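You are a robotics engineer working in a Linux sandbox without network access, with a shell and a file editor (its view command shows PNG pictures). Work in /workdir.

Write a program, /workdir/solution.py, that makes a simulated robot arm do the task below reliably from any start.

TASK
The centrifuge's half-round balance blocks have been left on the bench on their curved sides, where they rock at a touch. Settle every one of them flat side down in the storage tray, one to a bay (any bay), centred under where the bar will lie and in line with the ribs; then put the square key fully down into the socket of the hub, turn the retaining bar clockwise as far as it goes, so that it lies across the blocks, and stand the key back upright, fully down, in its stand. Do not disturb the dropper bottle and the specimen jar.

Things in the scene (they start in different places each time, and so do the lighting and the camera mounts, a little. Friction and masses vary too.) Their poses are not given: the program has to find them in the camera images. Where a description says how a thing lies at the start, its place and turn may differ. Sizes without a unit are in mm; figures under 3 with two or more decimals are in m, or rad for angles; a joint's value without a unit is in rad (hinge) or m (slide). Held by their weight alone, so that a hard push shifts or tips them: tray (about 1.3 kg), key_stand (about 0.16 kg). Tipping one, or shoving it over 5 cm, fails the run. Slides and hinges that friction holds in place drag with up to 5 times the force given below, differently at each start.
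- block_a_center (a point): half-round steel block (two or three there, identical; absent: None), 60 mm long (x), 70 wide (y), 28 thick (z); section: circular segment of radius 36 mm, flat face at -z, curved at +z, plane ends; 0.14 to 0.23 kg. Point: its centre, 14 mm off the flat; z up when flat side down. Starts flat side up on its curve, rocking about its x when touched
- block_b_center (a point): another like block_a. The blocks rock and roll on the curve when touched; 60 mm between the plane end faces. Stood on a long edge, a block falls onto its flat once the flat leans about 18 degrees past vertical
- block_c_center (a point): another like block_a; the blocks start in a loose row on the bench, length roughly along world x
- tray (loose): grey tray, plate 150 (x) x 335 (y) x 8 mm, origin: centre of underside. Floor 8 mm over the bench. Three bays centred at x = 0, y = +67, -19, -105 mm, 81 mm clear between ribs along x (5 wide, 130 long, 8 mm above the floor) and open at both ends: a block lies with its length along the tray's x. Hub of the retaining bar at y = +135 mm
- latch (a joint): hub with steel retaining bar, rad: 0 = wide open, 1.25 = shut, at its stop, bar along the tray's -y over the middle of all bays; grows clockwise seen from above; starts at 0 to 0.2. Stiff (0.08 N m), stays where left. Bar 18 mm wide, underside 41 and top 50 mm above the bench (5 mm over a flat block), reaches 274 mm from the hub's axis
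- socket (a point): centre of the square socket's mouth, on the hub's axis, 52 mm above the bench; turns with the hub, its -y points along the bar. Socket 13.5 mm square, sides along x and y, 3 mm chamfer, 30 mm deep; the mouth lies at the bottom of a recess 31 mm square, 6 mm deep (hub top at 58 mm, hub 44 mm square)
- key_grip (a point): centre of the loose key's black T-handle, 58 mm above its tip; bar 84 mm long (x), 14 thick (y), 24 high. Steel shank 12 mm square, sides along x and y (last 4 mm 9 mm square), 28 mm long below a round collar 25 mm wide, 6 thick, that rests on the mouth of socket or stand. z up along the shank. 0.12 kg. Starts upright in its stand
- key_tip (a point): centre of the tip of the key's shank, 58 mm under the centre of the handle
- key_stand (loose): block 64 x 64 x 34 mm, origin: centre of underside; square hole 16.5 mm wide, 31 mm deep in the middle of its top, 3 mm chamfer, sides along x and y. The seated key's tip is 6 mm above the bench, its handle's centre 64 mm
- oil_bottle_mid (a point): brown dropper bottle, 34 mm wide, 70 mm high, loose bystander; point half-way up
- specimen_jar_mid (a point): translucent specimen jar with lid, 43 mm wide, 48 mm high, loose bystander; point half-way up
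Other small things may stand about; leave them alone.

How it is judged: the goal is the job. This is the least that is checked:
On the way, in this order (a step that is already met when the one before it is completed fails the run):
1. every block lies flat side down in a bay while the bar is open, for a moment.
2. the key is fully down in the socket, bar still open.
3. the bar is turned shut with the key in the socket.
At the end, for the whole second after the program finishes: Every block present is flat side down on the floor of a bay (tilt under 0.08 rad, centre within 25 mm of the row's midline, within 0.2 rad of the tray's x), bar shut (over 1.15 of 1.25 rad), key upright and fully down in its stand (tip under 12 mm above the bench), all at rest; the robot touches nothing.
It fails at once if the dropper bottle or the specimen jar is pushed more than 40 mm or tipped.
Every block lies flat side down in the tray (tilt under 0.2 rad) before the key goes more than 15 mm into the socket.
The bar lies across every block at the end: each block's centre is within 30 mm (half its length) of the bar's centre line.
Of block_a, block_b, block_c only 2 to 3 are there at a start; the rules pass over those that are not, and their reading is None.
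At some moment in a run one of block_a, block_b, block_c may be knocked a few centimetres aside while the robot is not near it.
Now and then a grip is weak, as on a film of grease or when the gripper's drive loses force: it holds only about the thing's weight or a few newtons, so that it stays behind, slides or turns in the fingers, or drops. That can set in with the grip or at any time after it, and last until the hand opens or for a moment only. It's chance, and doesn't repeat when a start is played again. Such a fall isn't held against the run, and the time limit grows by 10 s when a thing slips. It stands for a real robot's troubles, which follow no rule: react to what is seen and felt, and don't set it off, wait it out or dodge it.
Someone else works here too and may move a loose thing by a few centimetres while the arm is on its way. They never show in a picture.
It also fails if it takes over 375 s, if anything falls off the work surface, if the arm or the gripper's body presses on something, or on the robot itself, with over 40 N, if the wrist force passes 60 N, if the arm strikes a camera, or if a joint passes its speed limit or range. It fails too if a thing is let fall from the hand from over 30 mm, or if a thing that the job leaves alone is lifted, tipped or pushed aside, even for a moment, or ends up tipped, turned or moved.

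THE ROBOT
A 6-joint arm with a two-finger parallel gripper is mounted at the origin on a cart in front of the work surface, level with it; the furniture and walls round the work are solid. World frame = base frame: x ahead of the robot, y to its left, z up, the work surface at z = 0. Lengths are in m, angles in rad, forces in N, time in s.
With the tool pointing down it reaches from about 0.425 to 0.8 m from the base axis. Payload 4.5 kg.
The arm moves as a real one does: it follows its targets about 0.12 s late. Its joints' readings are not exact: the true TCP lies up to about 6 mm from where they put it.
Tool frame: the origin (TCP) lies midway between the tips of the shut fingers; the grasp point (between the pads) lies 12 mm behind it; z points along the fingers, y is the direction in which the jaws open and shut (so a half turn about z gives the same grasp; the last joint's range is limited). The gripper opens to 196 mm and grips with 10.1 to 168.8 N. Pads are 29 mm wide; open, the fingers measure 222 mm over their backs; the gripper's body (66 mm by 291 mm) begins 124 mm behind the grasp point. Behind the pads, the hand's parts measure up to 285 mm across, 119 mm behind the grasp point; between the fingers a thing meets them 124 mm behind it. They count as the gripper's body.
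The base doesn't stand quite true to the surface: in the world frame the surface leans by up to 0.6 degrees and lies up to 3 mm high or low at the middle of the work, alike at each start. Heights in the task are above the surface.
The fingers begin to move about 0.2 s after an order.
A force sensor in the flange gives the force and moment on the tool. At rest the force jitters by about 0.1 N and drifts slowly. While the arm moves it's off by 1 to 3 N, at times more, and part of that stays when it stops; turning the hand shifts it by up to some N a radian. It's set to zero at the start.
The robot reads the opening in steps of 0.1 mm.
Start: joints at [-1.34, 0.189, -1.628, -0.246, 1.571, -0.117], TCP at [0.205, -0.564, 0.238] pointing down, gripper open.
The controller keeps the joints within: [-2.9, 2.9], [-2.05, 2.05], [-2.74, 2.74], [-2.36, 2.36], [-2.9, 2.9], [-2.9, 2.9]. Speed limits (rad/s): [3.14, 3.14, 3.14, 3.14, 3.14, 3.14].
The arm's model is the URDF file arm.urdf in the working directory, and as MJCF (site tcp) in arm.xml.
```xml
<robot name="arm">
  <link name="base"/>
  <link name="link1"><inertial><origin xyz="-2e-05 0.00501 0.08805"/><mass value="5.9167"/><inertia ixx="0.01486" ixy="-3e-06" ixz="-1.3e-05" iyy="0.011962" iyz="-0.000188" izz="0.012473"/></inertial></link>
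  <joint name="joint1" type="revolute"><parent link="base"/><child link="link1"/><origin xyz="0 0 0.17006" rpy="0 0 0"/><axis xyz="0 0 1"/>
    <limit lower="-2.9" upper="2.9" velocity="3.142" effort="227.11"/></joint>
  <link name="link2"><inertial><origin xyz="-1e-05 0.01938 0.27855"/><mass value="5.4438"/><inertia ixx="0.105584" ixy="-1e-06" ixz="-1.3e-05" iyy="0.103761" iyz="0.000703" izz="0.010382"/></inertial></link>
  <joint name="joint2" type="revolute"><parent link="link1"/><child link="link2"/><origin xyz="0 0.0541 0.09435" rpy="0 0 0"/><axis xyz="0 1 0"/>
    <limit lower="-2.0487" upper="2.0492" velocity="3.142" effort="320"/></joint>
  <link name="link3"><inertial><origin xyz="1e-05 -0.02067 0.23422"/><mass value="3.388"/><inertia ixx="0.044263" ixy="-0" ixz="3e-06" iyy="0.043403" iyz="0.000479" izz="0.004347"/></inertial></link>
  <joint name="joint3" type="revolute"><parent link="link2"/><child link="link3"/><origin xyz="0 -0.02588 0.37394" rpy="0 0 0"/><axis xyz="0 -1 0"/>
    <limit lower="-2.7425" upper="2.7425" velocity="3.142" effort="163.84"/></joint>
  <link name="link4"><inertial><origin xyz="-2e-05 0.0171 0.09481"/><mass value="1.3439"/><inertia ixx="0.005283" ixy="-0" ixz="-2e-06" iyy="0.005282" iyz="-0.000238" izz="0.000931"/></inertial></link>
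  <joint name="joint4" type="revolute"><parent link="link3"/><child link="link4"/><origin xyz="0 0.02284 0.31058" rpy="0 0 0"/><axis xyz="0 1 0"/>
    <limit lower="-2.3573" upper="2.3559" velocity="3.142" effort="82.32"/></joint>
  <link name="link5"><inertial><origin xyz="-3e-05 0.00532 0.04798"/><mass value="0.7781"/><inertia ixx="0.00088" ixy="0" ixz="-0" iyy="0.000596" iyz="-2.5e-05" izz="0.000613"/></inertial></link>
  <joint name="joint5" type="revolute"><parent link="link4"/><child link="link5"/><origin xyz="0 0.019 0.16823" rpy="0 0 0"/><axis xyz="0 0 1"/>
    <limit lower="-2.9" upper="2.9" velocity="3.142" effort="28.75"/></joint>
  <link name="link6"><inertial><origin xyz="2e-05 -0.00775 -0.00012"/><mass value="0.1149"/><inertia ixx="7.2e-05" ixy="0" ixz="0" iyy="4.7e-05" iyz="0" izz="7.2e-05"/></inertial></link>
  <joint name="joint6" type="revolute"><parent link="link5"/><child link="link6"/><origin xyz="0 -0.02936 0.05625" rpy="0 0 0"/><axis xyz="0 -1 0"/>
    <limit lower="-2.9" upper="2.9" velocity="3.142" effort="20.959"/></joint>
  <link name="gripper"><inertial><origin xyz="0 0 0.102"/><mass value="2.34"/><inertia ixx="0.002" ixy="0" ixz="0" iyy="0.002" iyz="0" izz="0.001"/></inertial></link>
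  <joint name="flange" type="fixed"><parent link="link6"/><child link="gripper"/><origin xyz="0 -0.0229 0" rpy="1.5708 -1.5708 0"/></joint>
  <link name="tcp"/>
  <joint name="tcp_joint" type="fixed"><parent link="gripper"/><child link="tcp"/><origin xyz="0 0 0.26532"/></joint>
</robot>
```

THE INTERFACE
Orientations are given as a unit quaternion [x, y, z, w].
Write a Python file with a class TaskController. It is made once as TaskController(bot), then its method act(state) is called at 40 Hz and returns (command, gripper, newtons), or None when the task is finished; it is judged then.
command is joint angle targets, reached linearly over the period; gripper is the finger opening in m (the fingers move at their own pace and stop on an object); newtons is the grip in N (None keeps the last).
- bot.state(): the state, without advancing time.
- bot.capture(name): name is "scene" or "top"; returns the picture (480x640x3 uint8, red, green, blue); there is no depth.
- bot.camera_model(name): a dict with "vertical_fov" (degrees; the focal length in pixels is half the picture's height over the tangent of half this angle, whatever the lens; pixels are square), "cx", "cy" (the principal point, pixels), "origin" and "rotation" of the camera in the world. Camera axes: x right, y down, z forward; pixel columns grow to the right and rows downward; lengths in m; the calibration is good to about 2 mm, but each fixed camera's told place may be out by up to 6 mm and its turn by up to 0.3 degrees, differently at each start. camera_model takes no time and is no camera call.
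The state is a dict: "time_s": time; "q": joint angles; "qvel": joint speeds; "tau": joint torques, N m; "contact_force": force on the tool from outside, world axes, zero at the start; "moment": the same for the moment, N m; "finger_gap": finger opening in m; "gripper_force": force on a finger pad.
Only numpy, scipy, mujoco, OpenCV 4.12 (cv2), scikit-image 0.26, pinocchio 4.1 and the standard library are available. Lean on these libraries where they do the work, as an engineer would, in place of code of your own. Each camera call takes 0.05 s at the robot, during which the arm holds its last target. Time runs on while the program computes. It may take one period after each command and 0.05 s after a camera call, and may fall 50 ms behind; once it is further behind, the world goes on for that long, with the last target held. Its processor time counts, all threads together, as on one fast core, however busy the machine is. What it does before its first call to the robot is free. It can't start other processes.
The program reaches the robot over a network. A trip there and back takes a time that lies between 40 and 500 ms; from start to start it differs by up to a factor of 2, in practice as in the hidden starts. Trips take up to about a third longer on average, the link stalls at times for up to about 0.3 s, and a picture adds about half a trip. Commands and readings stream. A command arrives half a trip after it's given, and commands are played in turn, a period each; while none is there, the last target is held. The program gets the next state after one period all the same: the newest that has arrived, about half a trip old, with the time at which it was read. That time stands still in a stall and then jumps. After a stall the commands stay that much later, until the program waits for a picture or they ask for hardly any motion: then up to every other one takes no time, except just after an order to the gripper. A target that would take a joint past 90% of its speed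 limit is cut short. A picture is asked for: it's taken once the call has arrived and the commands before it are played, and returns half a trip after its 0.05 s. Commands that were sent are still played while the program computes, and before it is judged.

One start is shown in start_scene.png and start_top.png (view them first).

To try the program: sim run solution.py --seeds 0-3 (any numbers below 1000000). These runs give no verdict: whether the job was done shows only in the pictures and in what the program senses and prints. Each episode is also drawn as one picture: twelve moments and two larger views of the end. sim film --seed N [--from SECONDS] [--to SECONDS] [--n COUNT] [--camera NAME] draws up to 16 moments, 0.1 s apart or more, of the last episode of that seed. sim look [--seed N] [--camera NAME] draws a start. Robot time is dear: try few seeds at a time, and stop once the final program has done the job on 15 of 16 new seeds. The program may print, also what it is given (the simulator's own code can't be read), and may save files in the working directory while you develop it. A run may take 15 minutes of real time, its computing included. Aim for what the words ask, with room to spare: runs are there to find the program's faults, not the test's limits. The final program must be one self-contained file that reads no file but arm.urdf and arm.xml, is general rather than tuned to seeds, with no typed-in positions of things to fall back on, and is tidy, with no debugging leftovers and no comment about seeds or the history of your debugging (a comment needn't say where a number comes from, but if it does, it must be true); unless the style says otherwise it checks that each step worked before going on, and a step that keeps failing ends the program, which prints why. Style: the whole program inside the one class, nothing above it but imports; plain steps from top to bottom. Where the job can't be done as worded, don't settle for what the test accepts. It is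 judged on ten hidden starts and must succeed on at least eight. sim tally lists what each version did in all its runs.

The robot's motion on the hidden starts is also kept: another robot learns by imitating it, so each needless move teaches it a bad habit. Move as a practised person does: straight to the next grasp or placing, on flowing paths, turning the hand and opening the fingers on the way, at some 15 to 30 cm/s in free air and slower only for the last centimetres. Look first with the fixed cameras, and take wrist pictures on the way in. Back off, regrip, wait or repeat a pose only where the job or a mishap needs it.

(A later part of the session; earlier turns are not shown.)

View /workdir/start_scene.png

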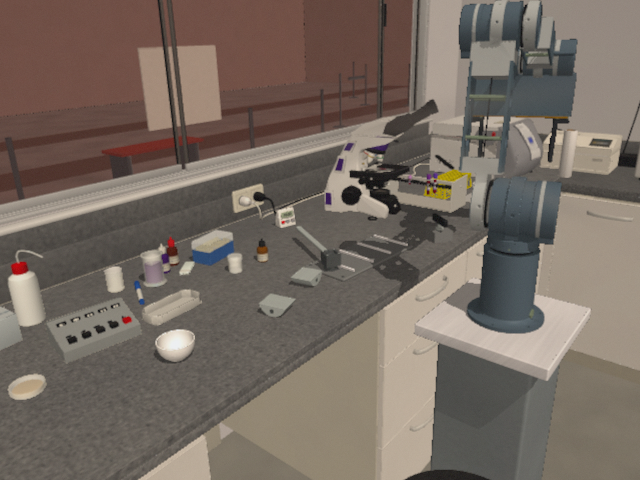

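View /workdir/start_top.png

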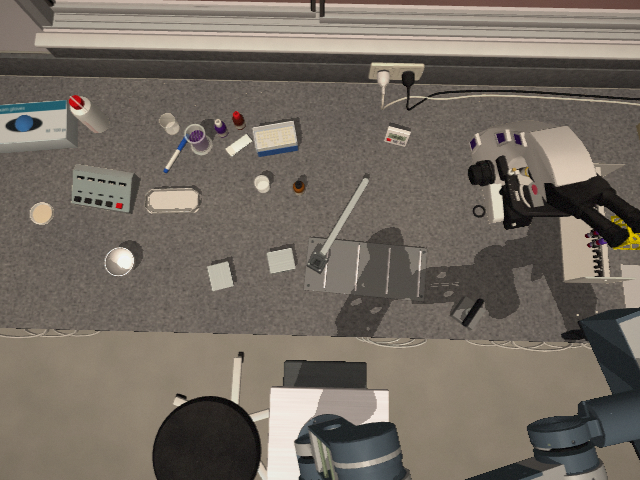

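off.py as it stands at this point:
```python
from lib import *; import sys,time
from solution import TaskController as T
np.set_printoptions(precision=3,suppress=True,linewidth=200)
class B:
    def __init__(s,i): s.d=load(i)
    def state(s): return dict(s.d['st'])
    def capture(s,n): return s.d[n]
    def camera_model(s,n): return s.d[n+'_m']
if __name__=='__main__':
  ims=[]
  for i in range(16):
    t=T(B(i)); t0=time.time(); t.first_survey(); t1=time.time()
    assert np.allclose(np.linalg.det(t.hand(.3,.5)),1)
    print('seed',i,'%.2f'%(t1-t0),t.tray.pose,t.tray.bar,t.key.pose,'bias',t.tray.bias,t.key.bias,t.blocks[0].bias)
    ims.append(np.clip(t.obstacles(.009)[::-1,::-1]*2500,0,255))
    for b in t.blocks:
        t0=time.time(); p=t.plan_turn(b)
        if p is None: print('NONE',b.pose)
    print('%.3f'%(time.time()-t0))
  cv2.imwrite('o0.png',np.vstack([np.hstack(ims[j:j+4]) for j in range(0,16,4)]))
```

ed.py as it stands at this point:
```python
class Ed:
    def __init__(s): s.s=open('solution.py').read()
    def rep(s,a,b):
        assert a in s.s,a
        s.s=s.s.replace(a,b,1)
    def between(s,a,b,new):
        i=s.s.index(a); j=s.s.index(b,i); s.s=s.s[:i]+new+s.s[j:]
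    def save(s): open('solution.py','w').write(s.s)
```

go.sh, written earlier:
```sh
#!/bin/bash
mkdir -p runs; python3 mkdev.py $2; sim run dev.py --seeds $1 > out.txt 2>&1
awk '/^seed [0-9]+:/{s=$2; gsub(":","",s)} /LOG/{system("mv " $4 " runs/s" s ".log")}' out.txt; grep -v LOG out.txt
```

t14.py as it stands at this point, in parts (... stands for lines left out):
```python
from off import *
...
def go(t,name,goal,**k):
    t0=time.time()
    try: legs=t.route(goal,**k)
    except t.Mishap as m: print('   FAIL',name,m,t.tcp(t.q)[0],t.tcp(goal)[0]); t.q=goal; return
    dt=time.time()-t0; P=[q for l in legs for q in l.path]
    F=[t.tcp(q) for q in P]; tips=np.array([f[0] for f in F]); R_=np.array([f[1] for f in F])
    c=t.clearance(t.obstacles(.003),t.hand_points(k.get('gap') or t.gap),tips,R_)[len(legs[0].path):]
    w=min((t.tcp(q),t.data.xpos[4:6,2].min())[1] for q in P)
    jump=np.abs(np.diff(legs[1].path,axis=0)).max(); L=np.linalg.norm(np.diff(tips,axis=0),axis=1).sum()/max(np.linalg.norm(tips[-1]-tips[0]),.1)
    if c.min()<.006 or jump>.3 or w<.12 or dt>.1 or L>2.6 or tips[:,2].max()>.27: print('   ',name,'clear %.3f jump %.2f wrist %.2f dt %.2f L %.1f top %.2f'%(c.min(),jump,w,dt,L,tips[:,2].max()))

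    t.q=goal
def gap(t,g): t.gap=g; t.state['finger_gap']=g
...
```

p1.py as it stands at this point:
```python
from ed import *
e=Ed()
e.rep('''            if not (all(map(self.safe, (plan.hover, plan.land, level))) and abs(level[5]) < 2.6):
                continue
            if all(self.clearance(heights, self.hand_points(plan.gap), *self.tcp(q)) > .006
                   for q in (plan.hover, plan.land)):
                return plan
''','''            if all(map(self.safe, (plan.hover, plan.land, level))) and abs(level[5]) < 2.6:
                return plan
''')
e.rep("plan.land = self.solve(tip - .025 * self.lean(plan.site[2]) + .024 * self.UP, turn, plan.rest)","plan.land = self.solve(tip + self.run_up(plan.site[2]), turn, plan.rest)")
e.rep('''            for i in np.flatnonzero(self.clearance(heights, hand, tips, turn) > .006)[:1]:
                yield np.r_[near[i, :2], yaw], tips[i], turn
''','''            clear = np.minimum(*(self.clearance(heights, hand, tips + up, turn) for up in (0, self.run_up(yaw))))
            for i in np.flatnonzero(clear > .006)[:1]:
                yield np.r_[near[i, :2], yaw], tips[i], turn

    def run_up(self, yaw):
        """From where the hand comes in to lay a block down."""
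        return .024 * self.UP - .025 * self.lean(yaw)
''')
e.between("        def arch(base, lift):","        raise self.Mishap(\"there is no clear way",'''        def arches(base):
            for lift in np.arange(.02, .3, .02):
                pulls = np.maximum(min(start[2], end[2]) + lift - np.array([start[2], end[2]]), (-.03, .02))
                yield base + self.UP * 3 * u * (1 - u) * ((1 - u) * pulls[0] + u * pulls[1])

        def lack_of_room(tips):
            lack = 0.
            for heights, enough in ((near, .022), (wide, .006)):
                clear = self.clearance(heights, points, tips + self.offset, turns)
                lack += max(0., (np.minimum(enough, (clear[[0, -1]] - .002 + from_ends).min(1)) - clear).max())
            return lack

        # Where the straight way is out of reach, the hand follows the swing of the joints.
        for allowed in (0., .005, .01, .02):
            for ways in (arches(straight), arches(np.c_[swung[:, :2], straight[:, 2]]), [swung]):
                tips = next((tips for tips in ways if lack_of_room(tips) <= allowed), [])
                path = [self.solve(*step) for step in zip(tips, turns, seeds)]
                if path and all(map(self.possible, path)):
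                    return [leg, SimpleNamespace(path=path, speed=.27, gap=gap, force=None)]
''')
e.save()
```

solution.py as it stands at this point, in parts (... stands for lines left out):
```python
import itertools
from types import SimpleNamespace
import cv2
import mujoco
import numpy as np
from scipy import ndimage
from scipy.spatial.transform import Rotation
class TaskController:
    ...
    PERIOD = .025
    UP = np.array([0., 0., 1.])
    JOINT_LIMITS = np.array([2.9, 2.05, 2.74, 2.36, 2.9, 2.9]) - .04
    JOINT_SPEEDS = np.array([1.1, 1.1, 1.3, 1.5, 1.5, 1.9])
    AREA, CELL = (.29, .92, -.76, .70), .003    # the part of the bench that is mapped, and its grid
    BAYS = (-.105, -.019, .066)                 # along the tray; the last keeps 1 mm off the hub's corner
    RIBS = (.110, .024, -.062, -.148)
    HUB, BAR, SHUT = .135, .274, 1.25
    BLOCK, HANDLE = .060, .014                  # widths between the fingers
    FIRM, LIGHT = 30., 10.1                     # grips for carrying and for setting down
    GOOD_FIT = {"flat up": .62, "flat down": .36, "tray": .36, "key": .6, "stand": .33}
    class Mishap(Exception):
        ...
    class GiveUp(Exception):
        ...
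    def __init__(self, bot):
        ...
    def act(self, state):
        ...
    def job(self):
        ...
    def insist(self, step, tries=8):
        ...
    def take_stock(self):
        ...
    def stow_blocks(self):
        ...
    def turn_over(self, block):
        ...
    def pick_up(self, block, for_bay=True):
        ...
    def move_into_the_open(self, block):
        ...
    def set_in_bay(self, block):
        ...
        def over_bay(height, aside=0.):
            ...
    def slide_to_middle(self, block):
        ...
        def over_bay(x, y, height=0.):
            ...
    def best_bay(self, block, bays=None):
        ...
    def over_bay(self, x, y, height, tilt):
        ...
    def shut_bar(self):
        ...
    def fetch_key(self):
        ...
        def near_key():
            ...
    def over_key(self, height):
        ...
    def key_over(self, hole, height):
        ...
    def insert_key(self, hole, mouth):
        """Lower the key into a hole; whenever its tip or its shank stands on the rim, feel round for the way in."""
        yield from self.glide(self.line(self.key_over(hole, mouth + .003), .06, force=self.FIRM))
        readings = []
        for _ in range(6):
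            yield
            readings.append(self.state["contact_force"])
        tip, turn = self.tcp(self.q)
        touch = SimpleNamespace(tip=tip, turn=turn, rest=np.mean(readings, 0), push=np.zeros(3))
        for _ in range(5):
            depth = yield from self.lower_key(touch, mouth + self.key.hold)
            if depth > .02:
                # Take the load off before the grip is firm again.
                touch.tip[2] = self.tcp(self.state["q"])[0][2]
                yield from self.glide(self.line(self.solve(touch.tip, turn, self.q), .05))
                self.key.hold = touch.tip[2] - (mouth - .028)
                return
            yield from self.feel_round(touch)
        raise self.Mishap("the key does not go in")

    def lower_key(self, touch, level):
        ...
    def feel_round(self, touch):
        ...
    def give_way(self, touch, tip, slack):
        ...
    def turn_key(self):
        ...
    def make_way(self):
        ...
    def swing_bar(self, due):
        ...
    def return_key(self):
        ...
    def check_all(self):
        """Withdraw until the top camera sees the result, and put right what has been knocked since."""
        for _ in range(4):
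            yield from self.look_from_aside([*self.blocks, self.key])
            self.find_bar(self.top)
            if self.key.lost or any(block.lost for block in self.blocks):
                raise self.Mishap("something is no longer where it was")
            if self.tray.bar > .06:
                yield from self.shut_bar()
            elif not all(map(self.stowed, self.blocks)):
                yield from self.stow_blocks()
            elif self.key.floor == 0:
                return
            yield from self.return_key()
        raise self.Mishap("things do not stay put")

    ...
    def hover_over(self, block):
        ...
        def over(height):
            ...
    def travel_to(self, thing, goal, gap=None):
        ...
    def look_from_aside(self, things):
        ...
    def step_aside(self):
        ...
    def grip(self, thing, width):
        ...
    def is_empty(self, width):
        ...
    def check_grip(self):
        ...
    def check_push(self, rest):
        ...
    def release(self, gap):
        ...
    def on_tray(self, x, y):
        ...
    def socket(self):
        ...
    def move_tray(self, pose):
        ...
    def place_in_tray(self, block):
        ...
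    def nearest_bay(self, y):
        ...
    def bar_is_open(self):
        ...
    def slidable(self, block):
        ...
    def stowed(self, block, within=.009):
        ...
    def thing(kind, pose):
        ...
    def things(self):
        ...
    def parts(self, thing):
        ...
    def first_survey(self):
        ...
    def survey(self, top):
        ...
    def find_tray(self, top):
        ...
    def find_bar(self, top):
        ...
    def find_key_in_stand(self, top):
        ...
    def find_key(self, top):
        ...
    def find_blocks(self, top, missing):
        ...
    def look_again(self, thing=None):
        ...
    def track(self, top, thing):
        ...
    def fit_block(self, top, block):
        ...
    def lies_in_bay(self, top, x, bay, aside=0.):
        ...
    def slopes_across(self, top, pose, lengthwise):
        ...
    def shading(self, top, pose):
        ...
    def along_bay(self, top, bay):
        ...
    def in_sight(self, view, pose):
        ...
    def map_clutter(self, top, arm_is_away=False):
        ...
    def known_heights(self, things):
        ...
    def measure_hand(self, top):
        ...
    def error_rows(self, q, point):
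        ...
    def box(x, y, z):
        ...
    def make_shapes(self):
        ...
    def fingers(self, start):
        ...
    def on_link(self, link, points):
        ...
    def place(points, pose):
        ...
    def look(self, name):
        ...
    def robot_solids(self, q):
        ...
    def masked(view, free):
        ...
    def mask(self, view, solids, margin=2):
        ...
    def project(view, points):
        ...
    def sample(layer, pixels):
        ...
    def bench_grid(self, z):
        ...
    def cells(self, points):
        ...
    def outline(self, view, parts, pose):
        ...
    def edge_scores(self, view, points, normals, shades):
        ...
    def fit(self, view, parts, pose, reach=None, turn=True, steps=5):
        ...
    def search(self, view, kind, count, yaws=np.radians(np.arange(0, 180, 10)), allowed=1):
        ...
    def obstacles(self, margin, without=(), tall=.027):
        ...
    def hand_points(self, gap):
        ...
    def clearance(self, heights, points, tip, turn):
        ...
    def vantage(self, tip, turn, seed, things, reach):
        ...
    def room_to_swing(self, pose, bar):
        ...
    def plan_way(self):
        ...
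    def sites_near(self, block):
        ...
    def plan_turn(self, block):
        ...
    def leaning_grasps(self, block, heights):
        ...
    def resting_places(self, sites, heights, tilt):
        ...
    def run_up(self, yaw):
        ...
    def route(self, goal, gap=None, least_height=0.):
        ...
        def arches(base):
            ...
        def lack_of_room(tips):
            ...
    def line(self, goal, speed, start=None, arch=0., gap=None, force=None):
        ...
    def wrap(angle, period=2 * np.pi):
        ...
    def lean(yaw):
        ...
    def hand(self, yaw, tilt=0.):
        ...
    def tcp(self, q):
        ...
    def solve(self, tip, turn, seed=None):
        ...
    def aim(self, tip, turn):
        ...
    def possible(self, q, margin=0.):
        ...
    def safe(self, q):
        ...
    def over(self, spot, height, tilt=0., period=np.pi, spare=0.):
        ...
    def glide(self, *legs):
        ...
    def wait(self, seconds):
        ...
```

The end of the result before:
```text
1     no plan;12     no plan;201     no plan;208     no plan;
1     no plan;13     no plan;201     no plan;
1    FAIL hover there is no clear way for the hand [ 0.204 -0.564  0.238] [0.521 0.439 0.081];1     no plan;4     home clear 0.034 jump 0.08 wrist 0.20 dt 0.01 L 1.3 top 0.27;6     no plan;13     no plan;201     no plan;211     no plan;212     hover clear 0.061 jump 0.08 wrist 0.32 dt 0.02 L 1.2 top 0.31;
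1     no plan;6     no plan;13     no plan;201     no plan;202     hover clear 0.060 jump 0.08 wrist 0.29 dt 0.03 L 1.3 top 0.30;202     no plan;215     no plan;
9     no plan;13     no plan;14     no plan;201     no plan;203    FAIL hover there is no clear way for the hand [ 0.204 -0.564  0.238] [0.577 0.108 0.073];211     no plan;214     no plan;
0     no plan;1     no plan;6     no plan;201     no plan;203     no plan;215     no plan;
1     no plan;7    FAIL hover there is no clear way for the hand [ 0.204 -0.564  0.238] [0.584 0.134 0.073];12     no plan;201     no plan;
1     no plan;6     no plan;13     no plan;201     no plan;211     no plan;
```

```bash
cd /workdir && python3 - <<'E'
s=open('t14.py').read()
s=s.replace("t.q=goal; return","pickle.dump((i,t.q,goal,[b.pose for b in t.blocks],k),open('fail%d.pkl'%i,'wb')); t.q=goal; return")
open('t14.py','w').write(s)
E
for s in 2 4 6; do python3 t14.py $s >/dev/null; done; cat > t15.py <<'E'
from off import *
for n in (1,7,203):
    i,q,goal,ps,k=pickle.load(open('fail%d.pkl'%n,'rb')); t=T(B(i)); t.first_survey(); print(i,goal)
    u=np.linspace(0,1,11)[:,None]; S=q+u*(goal-q)
    for s in S:
        p,R_=t.tcp(s); print(p,t.possible(s),'%.3f %.3f'%tuple(t.clearance(t.obstacles(m),t.hand_points(.196),p,R_) for m in (.009,.033)))
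E
python3 t15.py
```

```text
1 [ 0.364  0.859 -2.206 -2.046  2.082 -0.672]
[ 0.204 -0.564  0.238] True 0.238 0.238
[ 0.324 -0.542  0.209] True 0.139 0.137
[ 0.437 -0.491  0.181] True 0.171 0.171
[ 0.538 -0.412  0.156] True 0.142 0.068
[ 0.62  -0.31   0.134] True -0.098 -0.224
[ 0.677 -0.189  0.116] True 0.097 0.091
[ 0.705 -0.057  0.101] True 0.056 0.048
[0.703 0.079 0.089] True 0.036 0.021
[0.67  0.212 0.082] True -0.009 -0.009
[0.608 0.334 0.079] True 0.002 -0.009
[0.521 0.439 0.081] True -0.004 -0.004
7 [-0.213  0.795 -2.458 -2.098  2.193  2.22 ]
[ 0.204 -0.564  0.238] True 0.238 0.238
[ 0.292 -0.55   0.201] True 0.193 0.193
[ 0.376 -0.518  0.167] True 0.105 0.105
[ 0.453 -0.469  0.136] True 0.112 0.112
[ 0.518 -0.404  0.11 ] True -0.209 -0.213
[ 0.571 -0.326  0.089] True 0.051 0.051
[ 0.607 -0.239  0.074] True 0.029 -0.042
[ 0.627 -0.146  0.064] True 0.016 0.008
[ 0.629 -0.05   0.061] True 0.022 0.019
[0.615 0.044 0.063] True 0.031 0.010
[0.584 0.134 0.073] True 0.054 0.035
203 [-0.271  0.779 -2.496 -2.098  2.207  2.18 ]
[ 0.204 -0.564  0.238] True 0.238 0.238
[ 0.289 -0.55   0.2  ] True 0.192 0.192
[ 0.37  -0.519  0.165] True 0.148 0.148
[ 0.443 -0.472  0.134] True 0.109 0.109
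[ 0.506 -0.409  0.107] True -0.216 -0.216
[ 0.556 -0.335  0.086] True -0.100 -0.106
[ 0.592 -0.252  0.07 ] True 0.030 0.026
[ 0.612 -0.162  0.061] True 0.022 0.010
[ 0.616 -0.071  0.058] True 0.013 -0.024
[0.604 0.021 0.062] True 0.017 0.009
[0.577 0.108 0.073] True 0.061 0.038
```

```bash
cd /workdir && cat > p1.py <<'E'
from ed import *
e=Ed()
e.rep('''        # Where the straight way is out of reach, the hand follows the swing of the joints.
''','''        # Where the straight way is out of reach, it is bent towards the way that the joints would swing.
''')
e.rep('''            for ways in (arches(straight), arches(np.c_[swung[:, :2], straight[:, 2]]), [swung]):
                tips = next((tips for tips in ways if lack_of_room(tips) <= allowed), [])
''','''            for bend in (0., .3, .6, 1.):
                ways = arches(straight + (swung - straight) * (bend, bend, 0))
                tips = next((tips for tips in ways if lack_of_room(tips) <= allowed), [])
''')
e.rep("                if path and all(map(self.possible, path)):\n","                if path and all(map(self.possible, path)):\n")
e.save()
E
python3 p1.py; for s in 0 1 2 3 4 5 6 7 8 9 10 11; do python3 t14.py $s | awk '/^seed/{s=$2;next}{print s,$0}' | grep -vE "clear 0.009|no plan" ; done
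```

```text
212     hover clear 0.061 jump 0.08 wrist 0.32 dt 0.02 L 1.2 top 0.31
```

View /workdir/pics/film_76_200.png

```bash
cd /workdir && sim film --seed 200 --from 8 --to 48 --n 16 --camera top;  cp pics/$(ls -t pics | head -1) o1.png
```

View /workdir/o1.png

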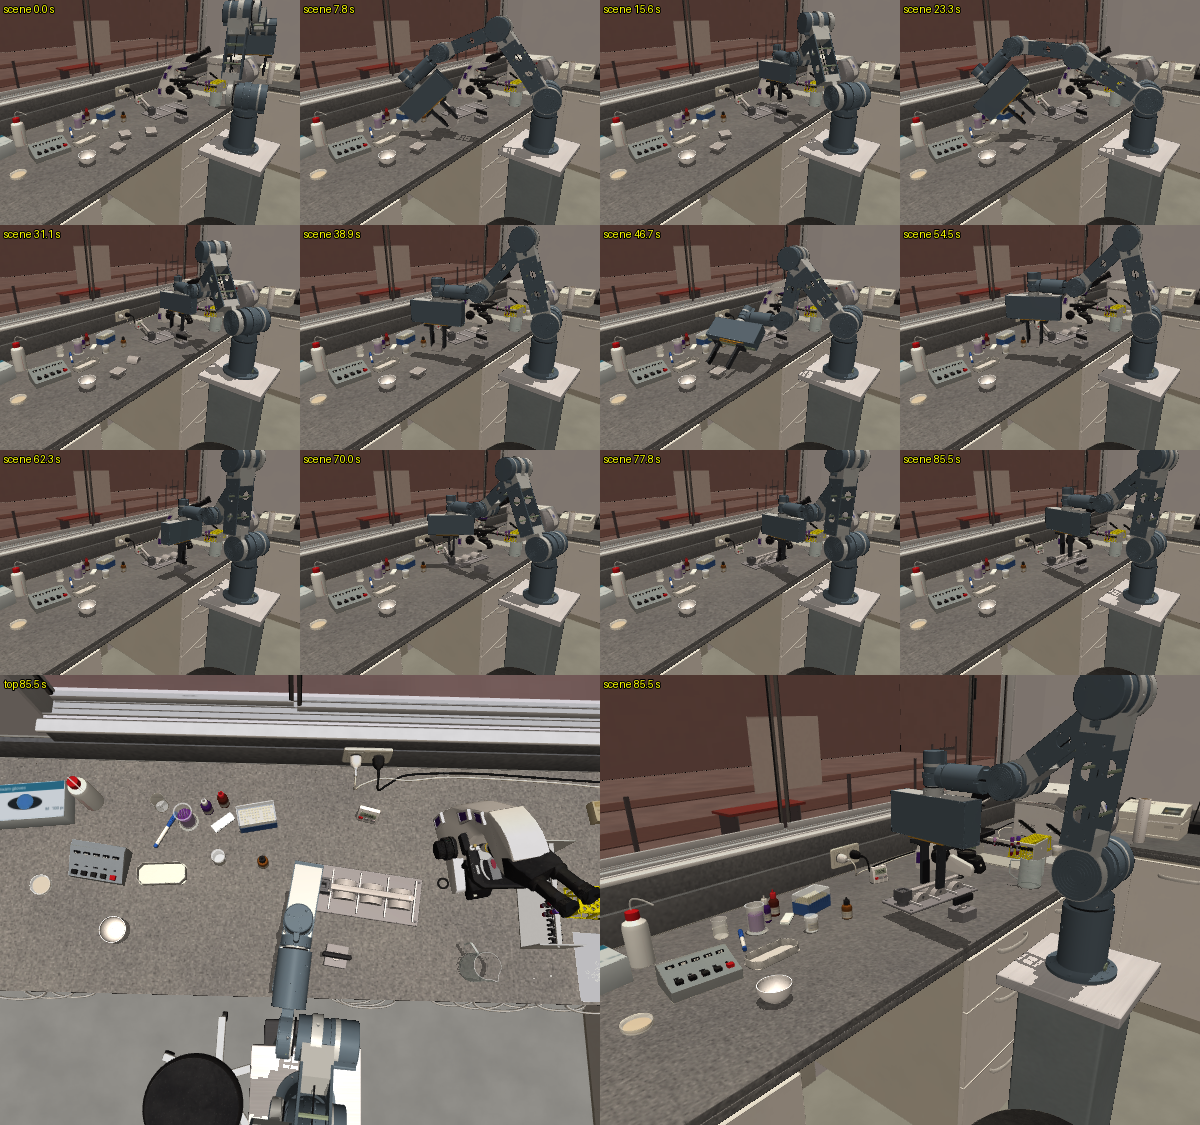

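```text
picture: /workdir/pics/part_30_200.png
```

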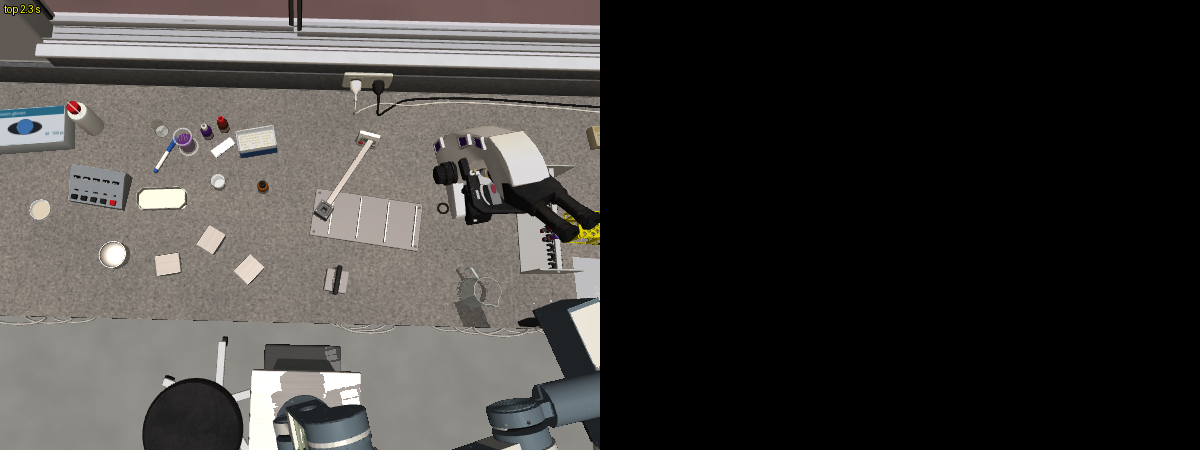

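```bash
cd /workdir && cat > x4.py <<'E'

class TaskController(TaskController):
    def track(s,top,t):
        p=t.pose.copy(); t.score=-1; r=Base.track(s,top,t)
        if t.kind=='flat down' and (t.score>=0 and not t.between_ribs or not t.floor or np.abs(t.pose-p).max()>.005): print('track',r,t.floor,(t.pose-p)*1e3,'%.2f'%t.score,np.array(s.place_in_tray(t)),'%.3f'%s.shading(top,t.pose))
        return r
    def slide_to_middle(s,b):
        print('slide',np.array(s.place_in_tray(b))); yield from Base.slide_to_middle(s,b)
    def lower_key(s,t,l):
        d=yield from Base.lower_key(s,t,l); print('depth %.1f'%(d*1e3),t.tip*1e3); return d
E
./go.sh 200,202 x4.py
```

```text
seed 200: ran (75.3 s, 0.84 s of it while the program computed)
  peaks (forces smoothed over 0.04 s; joint_speed as a share of its limit): {'wrist_N': 21.3, 'joint_speed': 0.6}
  printed:
    9.8 p4 track True 0.0 [ 5.1473 -6.4312  0.    ] 0.51 [-0.2016     inf  0.4739] 0.082
    25.2 p7 track True 0.0 [ 2.0951 -0.043  27.8938] 0.54 [-0.1631     inf  0.5077] 0.076
    41.1 p10 track True 0.0 [-0.1302  5.7265 -0.    ] 0.54 [-0.1952     inf  0.8289] 0.076
    56.3 p14 depth 3.5 [619.3845 -48.6783  97.8999]
    60.6 p14 depth 27.3 [618.6737 -47.295   73.286 ]
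    71.7 p16 depth 28.8 [408.4129 -84.7352  54.2294]
    73.6 p17 Done: the blocks are under the bar and the key is in its stand.
seed 202: ran (65.98 s, 0.69 s of it while the program computed)
  peaks (forces smoothed over 0.04 s; joint_speed as a share of its limit): {'wrist_N': 22.52, 'joint_speed': 0.6}; upsets: ['block_b knocked at 37.0 s']
  printed:
    10.7 p5 track True 0.0 [ 1.2488 25.1308 22.3151] 0.51 [0.0549    inf 0.2968] 0.093
    27.3 p9 track True 0.0 [ 7.0246  3.8086 -5.5181] 0.47 [0.002   inf 0.618] 0.071
    46.8 p17 depth 0.1 [532.4328 -10.8286 100.9   ]
    51.2 p17 depth 23.9 [532.2128  -9.7878  75.1113]
    62.4 p19 depth 25.4 [ 376.1047 -188.5248   59.4296]
    64.1 p20 Done: the blocks are under the bar and the key is in its stand.
seed 200 drawn, picture: /workdir/pics/film_94_200.png
seed 202 drawn, picture: /workdir/pics/film_94_202.png
2 run
```

```bash
cd /workdir && sed -i 's/self.key_over(hole, mouth + .003), .06/self.key_over(hole, mouth + .005), .06/' solution.py && awk 'length>120{print FILENAME": "FNR": "length}' solution.py; python3 -m pyflakes solution.py 2>&1 | head; sed -n 455,900p solution.py
```

```text
        height = max(tip[2], .13 + (self.held.hold if self.held else 0))
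        yield from self.glide(self.route(self.vantage(np.r_[tip[:2], height], turn, self.q, things, .3)))
        yield from self.look_again()

    def step_aside(self):
        """Swing the arm out of the top camera's picture of the bench, to the nearer side."""
        goal = self.home.copy()
        goal[0] = np.copysign(goal[0], self.q[0])
        goal[5] = self.q[5]
        if np.abs(goal - self.q).max() > .01:
            yield from self.glide(self.route(goal, least_height=.17))
        yield from self.wait(.2)

    def grip(self, thing, width):
        """Shut the fingers to just under a thing's width, so that they cannot close over it if it slips."""
        self.gap, self.force, rest = width - .0013, self.FIRM, np.linalg.norm(self.state["contact_force"])
        for _ in range(60):
            yield
            self.check_push(rest)
            if self.state["gripper_force"] > self.FIRM / 2 or self.is_empty(width):
                break
        if self.is_empty(width) or self.state["finger_gap"] > width + .004:
            yield from self.release(width + .035)
            thing.lost = True
            raise self.Mishap(f"the fingers did not close on the {thing.kind} as they should")
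        self.held, thing.width, thing.grasp = thing, width, self.q
        thing.tried = thing.sought = False

    def is_empty(self, width):
        return self.state["finger_gap"] < width - .0009

    def check_grip(self):
        if self.held and self.is_empty(self.held.width):
            thing, self.held = self.held, None
            thing.lost = True
            raise self.Mishap(f"the {thing.kind} slipped out of the fingers")

    def check_push(self, rest):
        if np.linalg.norm(self.state["contact_force"]) > rest + 30:
            self.q = np.array(self.state["q"])
            raise self.Mishap("the hand met something")

    def release(self, gap):
        self.gap, self.held, before = gap, None, self.state["finger_gap"]
        for _ in range(60):
            yield
            if self.state["finger_gap"] > min(before + .005, gap - .002):
                return
        raise self.Mishap("the fingers do not open")

    def on_tray(self, x, y):
        return np.r_[self.place([(x, y, 0)], self.tray.pose)[0, :2], self.tray.pose[2]]

    def socket(self):
        return self.on_tray(0, self.HUB) + (0, 0, self.tray.bar)

    def move_tray(self, pose):
        """Take a new pose for the tray, and for the blocks that lie on it."""
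        places = [(block, self.place_in_tray(block)) for block in self.blocks if block.floor and block is not self.held]
        self.tray.pose = pose
        for block, (x, y, yaw) in places:
            if np.isfinite(y):
                block.pose = self.on_tray(x, y) + (0, 0, yaw)

    def place_in_tray(self, block):
        """A block's place and turn in the tray's frame; far away if it is not on the tray."""
        x, y, _ = self.place([np.r_[(block.pose - self.tray.pose)[:2], 0]], (0, 0, -self.tray.pose[2]))[0]
        on_tray = abs(x) < .085 and abs(y) < .175
        return x, y if on_tray else np.inf, self.wrap(block.pose[2] - self.tray.pose[2], np.pi)

    def nearest_bay(self, y):
        return min(self.BAYS, key=lambda bay: abs(bay - y))

    def bar_is_open(self):
        return self.tray.bar > self.SHUT - .35

    def slidable(self, block):
        """Whether a block lies on its flat at a bay of its own, about in line or else held down by the bar."""
        x, y, yaw = self.place_in_tray(block)
        bay = self.nearest_bay(y)
        under_bar = not self.bar_is_open() and abs(x) < .065 and np.isfinite(y)
        alone = all(abs(self.place_in_tray(other)[1] - bay) > .043 for other in self.blocks if other is not block)
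        return block.kind == "flat down" and alone and (abs(y - bay) < .03 and abs(yaw) < .25 or under_bar)

    def stowed(self, block, within=.009):
        return (block.between_ribs and block is not self.held and not block.lost
                and abs(self.place_in_tray(block)[0]) < within)

    # ---------------------------------------------------------------- where things are

    @staticmethod
    def thing(kind, pose):
        # floor: height of what it stands on; bias: its pose in the scene camera less that in the top camera.
        return SimpleNamespace(kind=kind, pose=pose, floor=0., bias=np.zeros(3), hold=0., tilt=0.,
                               lost=False, sought=False, between_ribs=False, checked=False)

    def things(self):
        return [thing for thing in (self.tray, self.stand, self.key, *self.blocks) if thing is not self.held]

    def parts(self, thing):
        parts = [(corners + thing.floor * self.UP, shade) for corners, shade in self.shapes[thing.kind]]
        if thing is self.tray:
            parts += [(self.place(corners, (0, self.HUB, thing.bar)), shade) for corners, shade in self.shapes["hub"]]
        return parts

    def first_survey(self):
        top, scene = self.look("top"), self.look("scene")
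        self.tray, self.stand, self.key = (self.thing(kind, None) for kind in ("tray", "stand", "key"))
        self.find_tray(top)
        self.find_key_in_stand(top)
        self.blocks = [self.thing("flat up", pose) for pose, score, _ in self.search(top, "flat up", 5)
                       if score > self.GOOD_FIT["flat up"]][:3]
        if len(self.blocks) < 2:
            raise self.GiveUp("fewer than two blocks are in sight")
        self.clutter = np.zeros(self.bench_grid(0.).shape[:2], np.float32)
        self.map_clutter(top, arm_is_away=True)
        self.first_clutter = self.clutter.copy()
        for thing in (self.tray, self.key, *self.blocks):
            thing.bias = self.fit(scene, self.parts(thing), thing.pose, (.045, .045))[0] - thing.pose
        near = self.stand.pose + self.key.bias * (1, 1, 0)
        self.stand.bias = self.fit(scene, self.parts(self.stand)[:1], near, (.006, .006))[0] - self.stand.pose

    def survey(self, top):
        self.find_tray(top)
        self.find_key(top)
        self.find_blocks(top, self.blocks)

    def find_tray(self, top):
        """The ribs repeat, so the hub and its bar decide between the matches."""
        if self.tray.pose is None:
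            guesses = [pose for pose, _, _ in self.search(top, "tray", 4, np.radians(np.arange(-33, 34, 3)))]
        else:
            guesses = [self.fit(top, self.parts(self.tray)[:-1], self.tray.pose, (.06, .06))[0]]
        matches = []
        for self.tray.pose in guesses:
            self.find_bar(top)
            matches.append((*self.fit(top, self.parts(self.tray), self.tray.pose)[:2], self.tray.bar))
        self.tray.pose, score, self.tray.bar = max(matches, key=lambda match: match[1])
        self.tray.lost = score < self.GOOD_FIT["tray"]
        if self.tray.lost:
            raise self.Mishap("the tray is not in sight")

    def find_bar(self, top):
        """The bar's angle from shut."""
        hub = self.on_tray(0, self.HUB)
        angles = np.arange(-.03, self.SHUT + .05, .005)
        scores = []
        for chunk in np.array_split(angles, 9):
            poses = np.array([(hub[0], hub[1], self.tray.pose[2] + a) for a in chunk])
            points, normals, shades = self.outline(top, self.shapes["hub"], poses[len(poses) // 2])
            scores.append(self.edge_scores(top, self.place(points, poses), normals, shades))
        self.tray.bar = angles[np.concatenate(scores).argmax()]

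    def find_key_in_stand(self, top):
        found = [(pose, score + self.fit(top, self.shapes["stand"][:1], pose)[1])
                 for pose, score, _ in self.search(top, "key", 4)]
        self.key.pose = max(found, key=lambda f: f[1])[0]
        self.stand.pose = self.key.pose.copy()

    def find_key(self, top):
        """After a mishap the key is in the hand, in its stand or in the socket, unless it has fallen."""
        key = self.key
        if self.held is not key:
            places = []
            for key.floor, at, reach in ((0., self.stand.pose, .05), (.018, self.socket(), .003)):
                for turn in np.arange(0, np.pi, np.pi / 8):
                    places.append((*self.fit(top, self.parts(key), at + (0, 0, turn), (reach, reach))[:2], key.floor))
            key.pose, score, key.floor = max(places, key=lambda place: place[1])
            key.lost = self.stand.lost = False
            if score < self.GOOD_FIT["key"]:
                raise self.GiveUp("the key has fallen over")
        self.track(top, self.stand)

    def find_blocks(self, top, missing):
        """Search for blocks either way up: for all of them anywhere, or for a single one near its last place."""
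        guesses = [("flat down", self.on_tray(0, y)) for y in self.BAYS]
        for kind in ("flat up", "flat down"):
            guesses += [(kind, pose) for pose, _, _ in self.search(top, kind, 5, allowed=self.first_clutter == 0)]
        found = [self.thing(kind, pose) for kind, pose in guesses]
        found = [block for block in found if self.track(top, block)]
        if missing is not self.blocks:
            found = [block for block in found if np.hypot(*(block.pose - missing[0].pose)[:2]) < .12]
        blocks = [block for block in self.blocks if block is self.held or all(block is not b for b in missing)]
        taken = [self.socket(), self.stand.pose] + [block.pose for block in blocks if block is not self.held]
        for block in sorted(found, key=lambda b: -b.score):
            if len(blocks) < len(self.blocks) and all(np.hypot(*(block.pose - at)[:2]) > .055 for at in taken):
                block.bias = min(self.blocks, key=lambda b: np.hypot(*(b.pose - block.pose)[:2])).bias
                block.sought = missing is not self.blocks
                blocks.append(block)
                taken.append(block.pose)
        if len(blocks) < len(self.blocks):
            raise self.Mishap("a block is not in sight")
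        self.blocks = blocks
        self.map_clutter(top)

    def look_again(self, thing=None):
        """From close by, make sure of a thing's place, and of all else that the top camera sees."""
        yield from self.wait(.1)
        top = self.look("top")
        self.measure_hand(top)
        in_sight = [other for other in self.things() if self.track(top, other)]
        self.map_clutter(top)
        if thing is None or any(thing is other for other in in_sight):
            return
        if thing.kind == "flat down":
            thing.lost = True
        elif not thing.lost:
            scene, parts = self.look("scene"), self.parts(thing)[:1 if thing is self.stand else None]
            expected = thing.pose + thing.bias
            here = self.fit(scene, parts, expected, steps=1)[1]
            pose, score, seen = self.fit(scene, parts, expected, (.045, .045))
            if seen > .4 and score > here + .05 and np.hypot(*(pose - expected)[:2]) > .01:
                thing.pose, thing.lost = pose - thing.bias, True
            elif thing.kind in ("flat up", "key") and not thing.sought:    # nothing is reached for unseen
                thing.lost = seen < .15 or here < .25
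        if thing.lost:
            raise self.Mishap(f"the {thing.kind} is not seen where it was")

    def track(self, top, thing):
        """Update a thing's pose if the arm leaves enough of it in sight; False if not, or if it is gone."""
        if thing is self.stand and self.key.floor == 0 and self.held is not self.key:
            return False
        if thing.kind.startswith("flat"):
            pose, score, seen = self.fit_block(top, thing)
        else:
            pose, score, seen = self.fit(top, self.parts(thing), thing.pose, (.04, .04))
        if seen < (.35 if thing is self.tray else .7):
            return False
        thing.score, thing.lost, thing.checked = score, score < self.GOOD_FIT[thing.kind], True
        if thing.lost:
            return False
        if thing is self.key and thing.floor == 0:
            self.stand.pose = np.r_[pose[:2], self.stand.pose[2] + self.wrap(pose[2] - self.stand.pose[2], np.pi / 2)]
        if thing is self.tray:
            self.move_tray(pose)
        elif thing is not self.stand or np.hypot(*(pose - thing.pose)[:2]) > .004:    # the key marks its hole better
            thing.pose = pose
        return True

    def fit_block(self, top, block):
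        """Like `fit`, but minding the ribs and which way up the block is."""
        x, y, _ = self.place_in_tray(block)
        block.floor = .008 * np.isfinite(y)
        if not (block.floor and block.kind == "flat down"):
            pose, score, seen = self.fit(top, self.parts(block), block.pose, (.04, .04))
            return pose, score * ((self.shading(top, pose) > .02) == (block.kind == "flat down")), seen
        bay = self.nearest_bay(y)
        if not self.in_sight(top, self.on_tray(x, bay)):
            return block.pose, 0., 0.

        # Between the ribs its shading shows it best; on a rib or at the bay's end, its outline.
        x = self.along_bay(top, bay)
        if not self.lies_in_bay(top, x, bay):
            bar = self.place(self.parts(self.tray)[-1][0], self.tray.pose)
            view = self.masked(top, top.free * self.mask(top, [bar], 1))
            fits = [self.fit(view, self.shapes["on the tray"], block.pose, (.03, .04))]
            if abs(x) > .045:
                fits += [self.fit(view, self.parts(block), self.on_tray(x, bay) + (0, 0, turn), (.03, .02))
                         for turn in (0, -.35, .35)]
            fits = [(pose, score * (self.shading(top, pose) > .03)) for pose, score, _ in fits]
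            pose, score = max(fits, key=lambda fit: fit[1])
            x, y, _ = self.place_in_tray(self.thing(block.kind, pose))
            if score < self.GOOD_FIT[block.kind] or not self.lies_in_bay(top, x, bay, y - bay):
                block.between_ribs, block.floor = False, .008 * np.isfinite(y)
                return pose, score, 1.
        block.between_ribs = True
        return self.on_tray(x, bay), 1., 1.

    def lies_in_bay(self, top, x, bay, aside=0.):
        """Whether a block's curve shows at `x` in a bay, and no rib that it may reach is covered."""
        if abs(x) > .045 or abs(aside) > .007 or self.shading(top, self.on_tray(x, bay)) < .025:
            return False
        ribs = [self.box((x - .025, x + .025), (y - .0025, y + .0025), (.011, .016))
                for y in self.RIBS[1:] if abs(y - bay) < .05 and aside * np.sign(y - bay) > -.0015]
        return all(self.fit(top, [(rib, 1)], self.tray.pose, steps=0)[1] > .2 for rib in ribs)

    def slopes_across(self, top, pose, lengthwise):
        """Relative steps of brightness across a block at `pose`, one row for each place along its length."""
        points = self.box(lengthwise, np.linspace(-.028, .028, 9), [0])
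        points[:, 2] = np.sqrt(.036 ** 2 - points[:, 1] ** 2) - .004
        pixels = self.project(top, self.place(points, pose).reshape(-1, 9, 3))
        return np.diff(np.log(self.sample(top.grey, pixels) + 1)), self.sample(top.free, pixels).min(1)

    def shading(self, top, pose):
        """How fast the brightness changes across a block: hardly on its flat, steadily on its curve."""
        return np.median(np.abs(np.median(self.slopes_across(top, pose, np.linspace(-.022, .022, 7))[0], axis=0)))

    def along_bay(self, top, bay):
        """Where along a bay a block's length of shading is strongest."""
        places = np.arange(-.09, .0901, .001)
        slopes, free = self.slopes_across(top, self.on_tray(0, bay), places)
        means = ndimage.uniform_filter1d(np.clip(slopes, -.15, .15) * free[:, None], 61, axis=0, mode="constant")
        return places[(means[:, :4].sum(1) - means[:, 4:].sum(1)).argmax()]

    def in_sight(self, view, pose):
        """Whether the robot leaves a block or the key at `pose` in sight, with a little of its surroundings."""
        points = self.box(np.linspace(-.04, .04, 5), np.linspace(-.046, .046, 5), [.025])
        return self.sample(view.free, self.project(view, self.place(points, pose))[None]).min() > .99

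    def map_clutter(self, top, arm_is_away=False):
        """Heights to keep clear of: whatever is neither bench, shadow nor a known thing; big things count as tall."""
        pixels = self.project(top, self.bench_grid(.02))
        seen = self.sample(top.free, pixels) > .99
        colour = cv2.GaussianBlur(self.sample(top.image, pixels).astype(np.float32), (0, 0), .8) + 5
        red, green, blue = np.log(colour / np.median(colour[::4, ::4][seen[::4, ::4]], 0)).transpose(2, 0, 1)
        odd = (green > .27) | (green < -.9) | (np.abs(red - blue) > .3)
        if not arm_is_away:    # its shadow may fall anywhere, and its outline is not exact
            seen = ndimage.binary_erosion(seen, iterations=3, border_value=1) & ((green > -.5) | (red - blue > .4))
        odd &= cv2.dilate(self.known_heights(self.things()), np.ones((11, 11))) == 0
        odd = np.where(seen, odd, self.clutter > 0).astype(np.uint8)
        _, labels, stats, _ = cv2.connectedComponentsWithStats(cv2.morphologyEx(odd, cv2.MORPH_CLOSE, np.ones((3, 3))))
        area = stats[:, cv2.CC_STAT_AREA] * self.CELL ** 2
        heights = np.select([area > .018, area > 6e-5], [.35, .075]).astype(np.float32)
        heights[0] = 0
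        self.clutter = heights[labels]

    def known_heights(self, things):
        solids = [(corners, thing.pose) for thing in things for corners, _ in self.parts(thing)]
        solids.append((self.box((-.075, .075), (-.1675, .1675), [.008]), self.tray.pose))
        heights = np.zeros_like(self.clutter)
        for corners, pose in sorted(solids, key=lambda solid: solid[0][:, 2].max()):
            ring = cv2.convexHull(self.cells(self.place(corners, pose))[:, ::-1].astype(np.int32))
            cv2.fillConvexPoly(heights, ring, corners[:, 2].max())
        return heights

    def measure_hand(self, top):
        """See where the hand really is, and refine the errors between arm and camera (a Kalman step)."""
        upright = self.tcp(self.q)[1][2, 2] < -.95
        parts = [(self.box((-.0315, .0315), (-.139, .139), [.009]), 1)] if upright else \
            [(finger, -1) for finger in self.fingers(.11)]
        parts = [(self.on_link(7, corners), shade) for corners, shade in parts]
        centre = np.vstack([corners for corners, _ in parts]).mean(0)
        rows = self.error_rows(self.q, centre)
        view = self.masked(top, self.mask(top, self.robot_solids(self.q)[:5 if upright else 6]))
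        parts = [(corners - centre * (1, 1, 0), shade) for corners, shade in parts]
        pose, score, seen = self.fit(view, parts, np.r_[centre[:2] + rows @ self.errors, 0], (.015, .015), turn=False)
        surprise = pose[:2] - centre[:2] - rows @ self.errors
        along = .006 * self.tcp(self.q)[1][:2, 2]    # shadows blur where the fingers end
        spread = np.linalg.inv(rows @ self.doubt @ rows.T + .0012 ** 2 * np.eye(2) + np.outer(along, along))
        if score > .45 and seen > (.3 if upright else .55) and surprise @ spread @ surprise < 25:
            gain = self.doubt @ rows.T @ spread
            self.errors = self.errors + gain @ surprise
            self.doubt = self.doubt - gain @ rows @ self.doubt
        self.offset[:2] = self.error_rows(self.q, self.tcp(self.q)[0]) @ self.errors

    def error_rows(self, q, point):
        """How far each error shifts a point of the hand in the top camera's world, in x and y."""
        self.tcp(q)
        mujoco.mj_comPos(self.model, self.data)
        jacobian = np.zeros((3, 6))
        mujoco.mj_jac(self.model, self.data, jacobian, None, point, 7)
        ray = point - self.top.origin
        return np.c_[np.eye(2), -ray[:2] / ray[2]] @ np.c_[jacobian, np.eye(3), np.cross(ray, np.eye(3))]

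    # ---------------------------------------------------------------- shapes and pictures

    @staticmethod
    def box(x, y, z):
        return np.array(list(itertools.product(x, y, z)), float)

    def make_shapes(self):
        """Convex parts as (corners, shade): 1 is brighter than its surroundings, -1 darker, 0 either."""
        box = self.box
        arc = np.linspace(-1.347, 1.347, 9)
        dome = np.array([(x, -.036 * np.sin(a * x / .03), .036 * np.cos(a) - .008) for x in (-.03, .03) for a in arc])
        crown = [0, 0, 1, 1, 1, 1, 0, 0]
        self.shapes = {
            "flat up": [(box((-.03, .03), (-.035, .035), [.028]), 1)],
            "flat down": [(dome, np.array([*crown, 0] * 2))],
            "on the tray": [(dome + .008 * self.UP, np.array([*crown, -1] * 2))],
            "tray": [(box((-.065, .065), (y - .0025, y + .0025), (.011, .016)), 1) for y in self.RIBS],
            "hub": [(box((-.022, .022), (-.022, .022), (.008, .058)), -1),
                    (box((-.009, .009), (-self.BAR, -.022), [.050]), 1)],
            "key": [(box((-.042, .042), (-.007, .007), (.054, .074)), -1)],
            "stand": [(box((-.032, .032), (-.032, .032), (0, .034)), 0),
                      (box((-.009, .009), (-.009, .009), [.033]), -1)]}
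        # For the coarse search, a curve is a stack of ever narrower and brighter strips.
        self.stencils = {**self.shapes, "flat down": [
            (box((-.03, .03), (-half, half), [.02]), shade) for shade, half in enumerate((.035, .029, .022, .014), 1)]}
        ring = [(.07 * np.cos(a), .07 * np.sin(a)) for a in np.arange(12) * np.pi / 6]
        self.links = {
            1: np.array([(x, y, z) for x, y in ring for z in (-.17, .17)]),
            2: np.array([(x, y, z + joint) for x, z in ring for y in (-.06, .09) for joint in (0, .374)]),
            3: box((-.052, .052), (-.09, .03), (-.05, .36)),
            4: box((-.04, .04), (-.02, .058), (-.045, .2)),
            5: box((-.033, .033), (-.055, .045), (.02, .09)),
            7: box((-.035, .035), (-.147, .147), (0, .135))}

    def fingers(self, start):
        """The fingers in the gripper's frame, from `start` to their tips."""
        half = self.state["finger_gap"] / 2
        return [self.box((-.0145, .0145), (side * half, side * (half + .013)), (start, .2653)) for side in (1, -1)]

    def on_link(self, link, points):
        return points @ self.data.xmat[link].reshape(3, 3).T + self.data.xpos[link]

    @staticmethod
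    def place(points, pose):
        """Points of a shape set at one pose (x, y, yaw) or at many."""
        pose = np.asarray(pose, float)[..., None, :]
        c, s = np.cos(pose[..., 2]), np.sin(pose[..., 2])
        x, y, z = np.asarray(points, float).T
        return np.stack(np.broadcast_arrays(pose[..., 0] + c * x - s * y, pose[..., 1] + s * x + c * y, z), -1)

    def look(self, name):
        """A picture with its camera, its relative brightness slopes and a mask of what the robot leaves free."""
        image, camera = self.bot.capture(name), self.bot.camera_model(name)
        view = SimpleNamespace(
            image=image, origin=np.array(camera["origin"]), axes=Rotation.from_quat(camera["rotation"]).as_matrix(),
            focal=240 / np.tan(np.radians(camera["vertical_fov"]) / 2), centre=np.array([camera["cx"], camera["cy"]]))
        view.grey = cv2.GaussianBlur(cv2.cvtColor(image.astype(np.float32), cv2.COLOR_RGB2GRAY), (0, 0), .6)
        level = 32 * (cv2.blur(view.grey, (5, 5)) + 10)
        view.all_slopes = cv2.merge([cv2.Scharr(view.grey, -1, *axis) / level for axis in ((1, 0), (0, 1))])
        view = self.masked(view, self.mask(view, self.robot_solids(self.q)))
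        if name == "top":
            self.top = view
        return view

    def robot_solids(self, q):
        """Boxes round the five links of the arm, the gripper's body, the fingers and what they hold."""
        self.tcp(q)
        solids = [*self.links.items(), *[(7, finger) for finger in self.fingers(.13)]]
        if self.held:
            half = self.held.width / 2
            solids.append((7, self.box((-.042, .042), (-half, half), (.24, .27 + self.held.hold))))
        return [self.on_link(link, corners) + self.offset for link, corners in solids]

    @staticmethod
    def masked(view, free):
        return SimpleNamespace(**{**vars(view), "free": free, "slope": view.all_slopes * free[..., None]})

    def mask(self, view, solids, margin=2):
        free = np.ones((480, 640), np.float32)
        for corners in solids:
            cv2.fillConvexPoly(free, cv2.convexHull(np.rint(self.project(view, corners)).astype(np.int32)), 0)
        return cv2.erode(free, np.ones((2 * margin + 1,) * 2))

    @staticmethod
    def project(view, points):
        local = (points - view.origin) @ view.axes
        return (view.centre + view.focal * local[..., :2] / local[..., 2:]).astype(np.float32)

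    @staticmethod
    def sample(layer, pixels):
        return cv2.remap(layer, pixels, None, cv2.INTER_LINEAR)
```

```bash
cd /workdir && cat > p1.py <<'E'
from ed import *
e=Ed()
e.rep('''            yield from self.look_from_aside([*self.blocks, self.key])
            self.find_bar(self.top)
            if self.key.lost or any(block.lost for block in self.blocks):
                raise self.Mishap("something is no longer where it was")
''','''            things = [*self.blocks, self.key]
            for thing in things:
                thing.checked = False
            yield from self.look_from_aside(things)
            self.find_bar(self.top)
            if any(thing.lost or not thing.checked for thing in things):
                raise self.Mishap("something is not seen where it should be")
''')
e.rep('''        # floor: height of what it stands on; bias: its pose in the scene camera less that in the top camera.
        return SimpleNamespace(kind=kind, pose=pose, floor=0., bias=np.zeros(3), hold=0., tilt=0.,
                               lost=False, sought=False, between_ribs=False, checked=False)
''','''        return SimpleNamespace(
            kind=kind, pose=pose, between_ribs=False,
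            floor=0.,                    # how much higher it stands than on the bench, or the key than in its stand
            bias=np.zeros(3),            # its pose in the scene camera less that in the top camera
            score=0., checked=False,     # how well it matched; whether it was seen since it was put down
            lost=False, sought=False,    # not where it was; looked for from close by already
            hold=0., tilt=0.,            # the fingertips' height over its lowest point; the hand's lean
            width=0., grasp=None,        # its width between the fingers; the joints when it was gripped
            tried=False)                 # the key has been taken to the socket with this grip
''')
e.rep("Boxes round the five links","Solids round the five links")
e.save()
E
python3 p1.py; awk 'length>120{print FILENAME": "FNR": "length}' solution.py; sim run solution.py --seeds 300-303
```

```text
seed 300: ran (58.44 s, 0.81 s of it while the program computed)
  peaks (forces smoothed over 0.04 s; joint_speed as a share of its limit): {'wrist_N': 20.09, 'joint_speed': 0.6}; upsets: ['tray was moved 15 mm at 5.2 s']
  printed:
    Done: the blocks are under the bar and the key is in its stand.
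seed 301: ran (98.41 s, 0.95 s of it while the program computed)
  peaks (forces smoothed over 0.04 s; joint_speed as a share of its limit): {'wrist_N': 25.45, 'joint_speed': 0.6}; upsets: ['tray was moved 23 mm at 3.5 s']
  printed:
    shut_bar: the key slipped out of the fingers
    Done: the blocks are under the bar and the key is in its stand.
seed 302: ran (73.75 s, 0.83 s of it while the program computed)
  peaks (forces smoothed over 0.04 s; joint_speed as a share of its limit): {'wrist_N': 19.2, 'joint_speed': 0.59}; upsets: ['tray was moved 35 mm at 12.6 s']
  printed:
    Done: the blocks are under the bar and the key is in its stand.
seed 303: ran (74.26 s, 0.85 s of it while the program computed)
  peaks (forces smoothed over 0.04 s; joint_speed as a share of its limit): {'wrist_N': 24.31, 'joint_speed': 0.6}; upsets: ['block_c knocked at 67.1 s']
  printed:
    Done: the blocks are under the bar and the key is in its stand.
seed 300 drawn, picture: /workdir/pics/film_98_300.png
seed 301 drawn, picture: /workdir/pics/film_98_301.png
seed 302 drawn, picture: /workdir/pics/film_98_302.png
seed 303 drawn, picture: /workdir/pics/film_98_303.png
4 run
```

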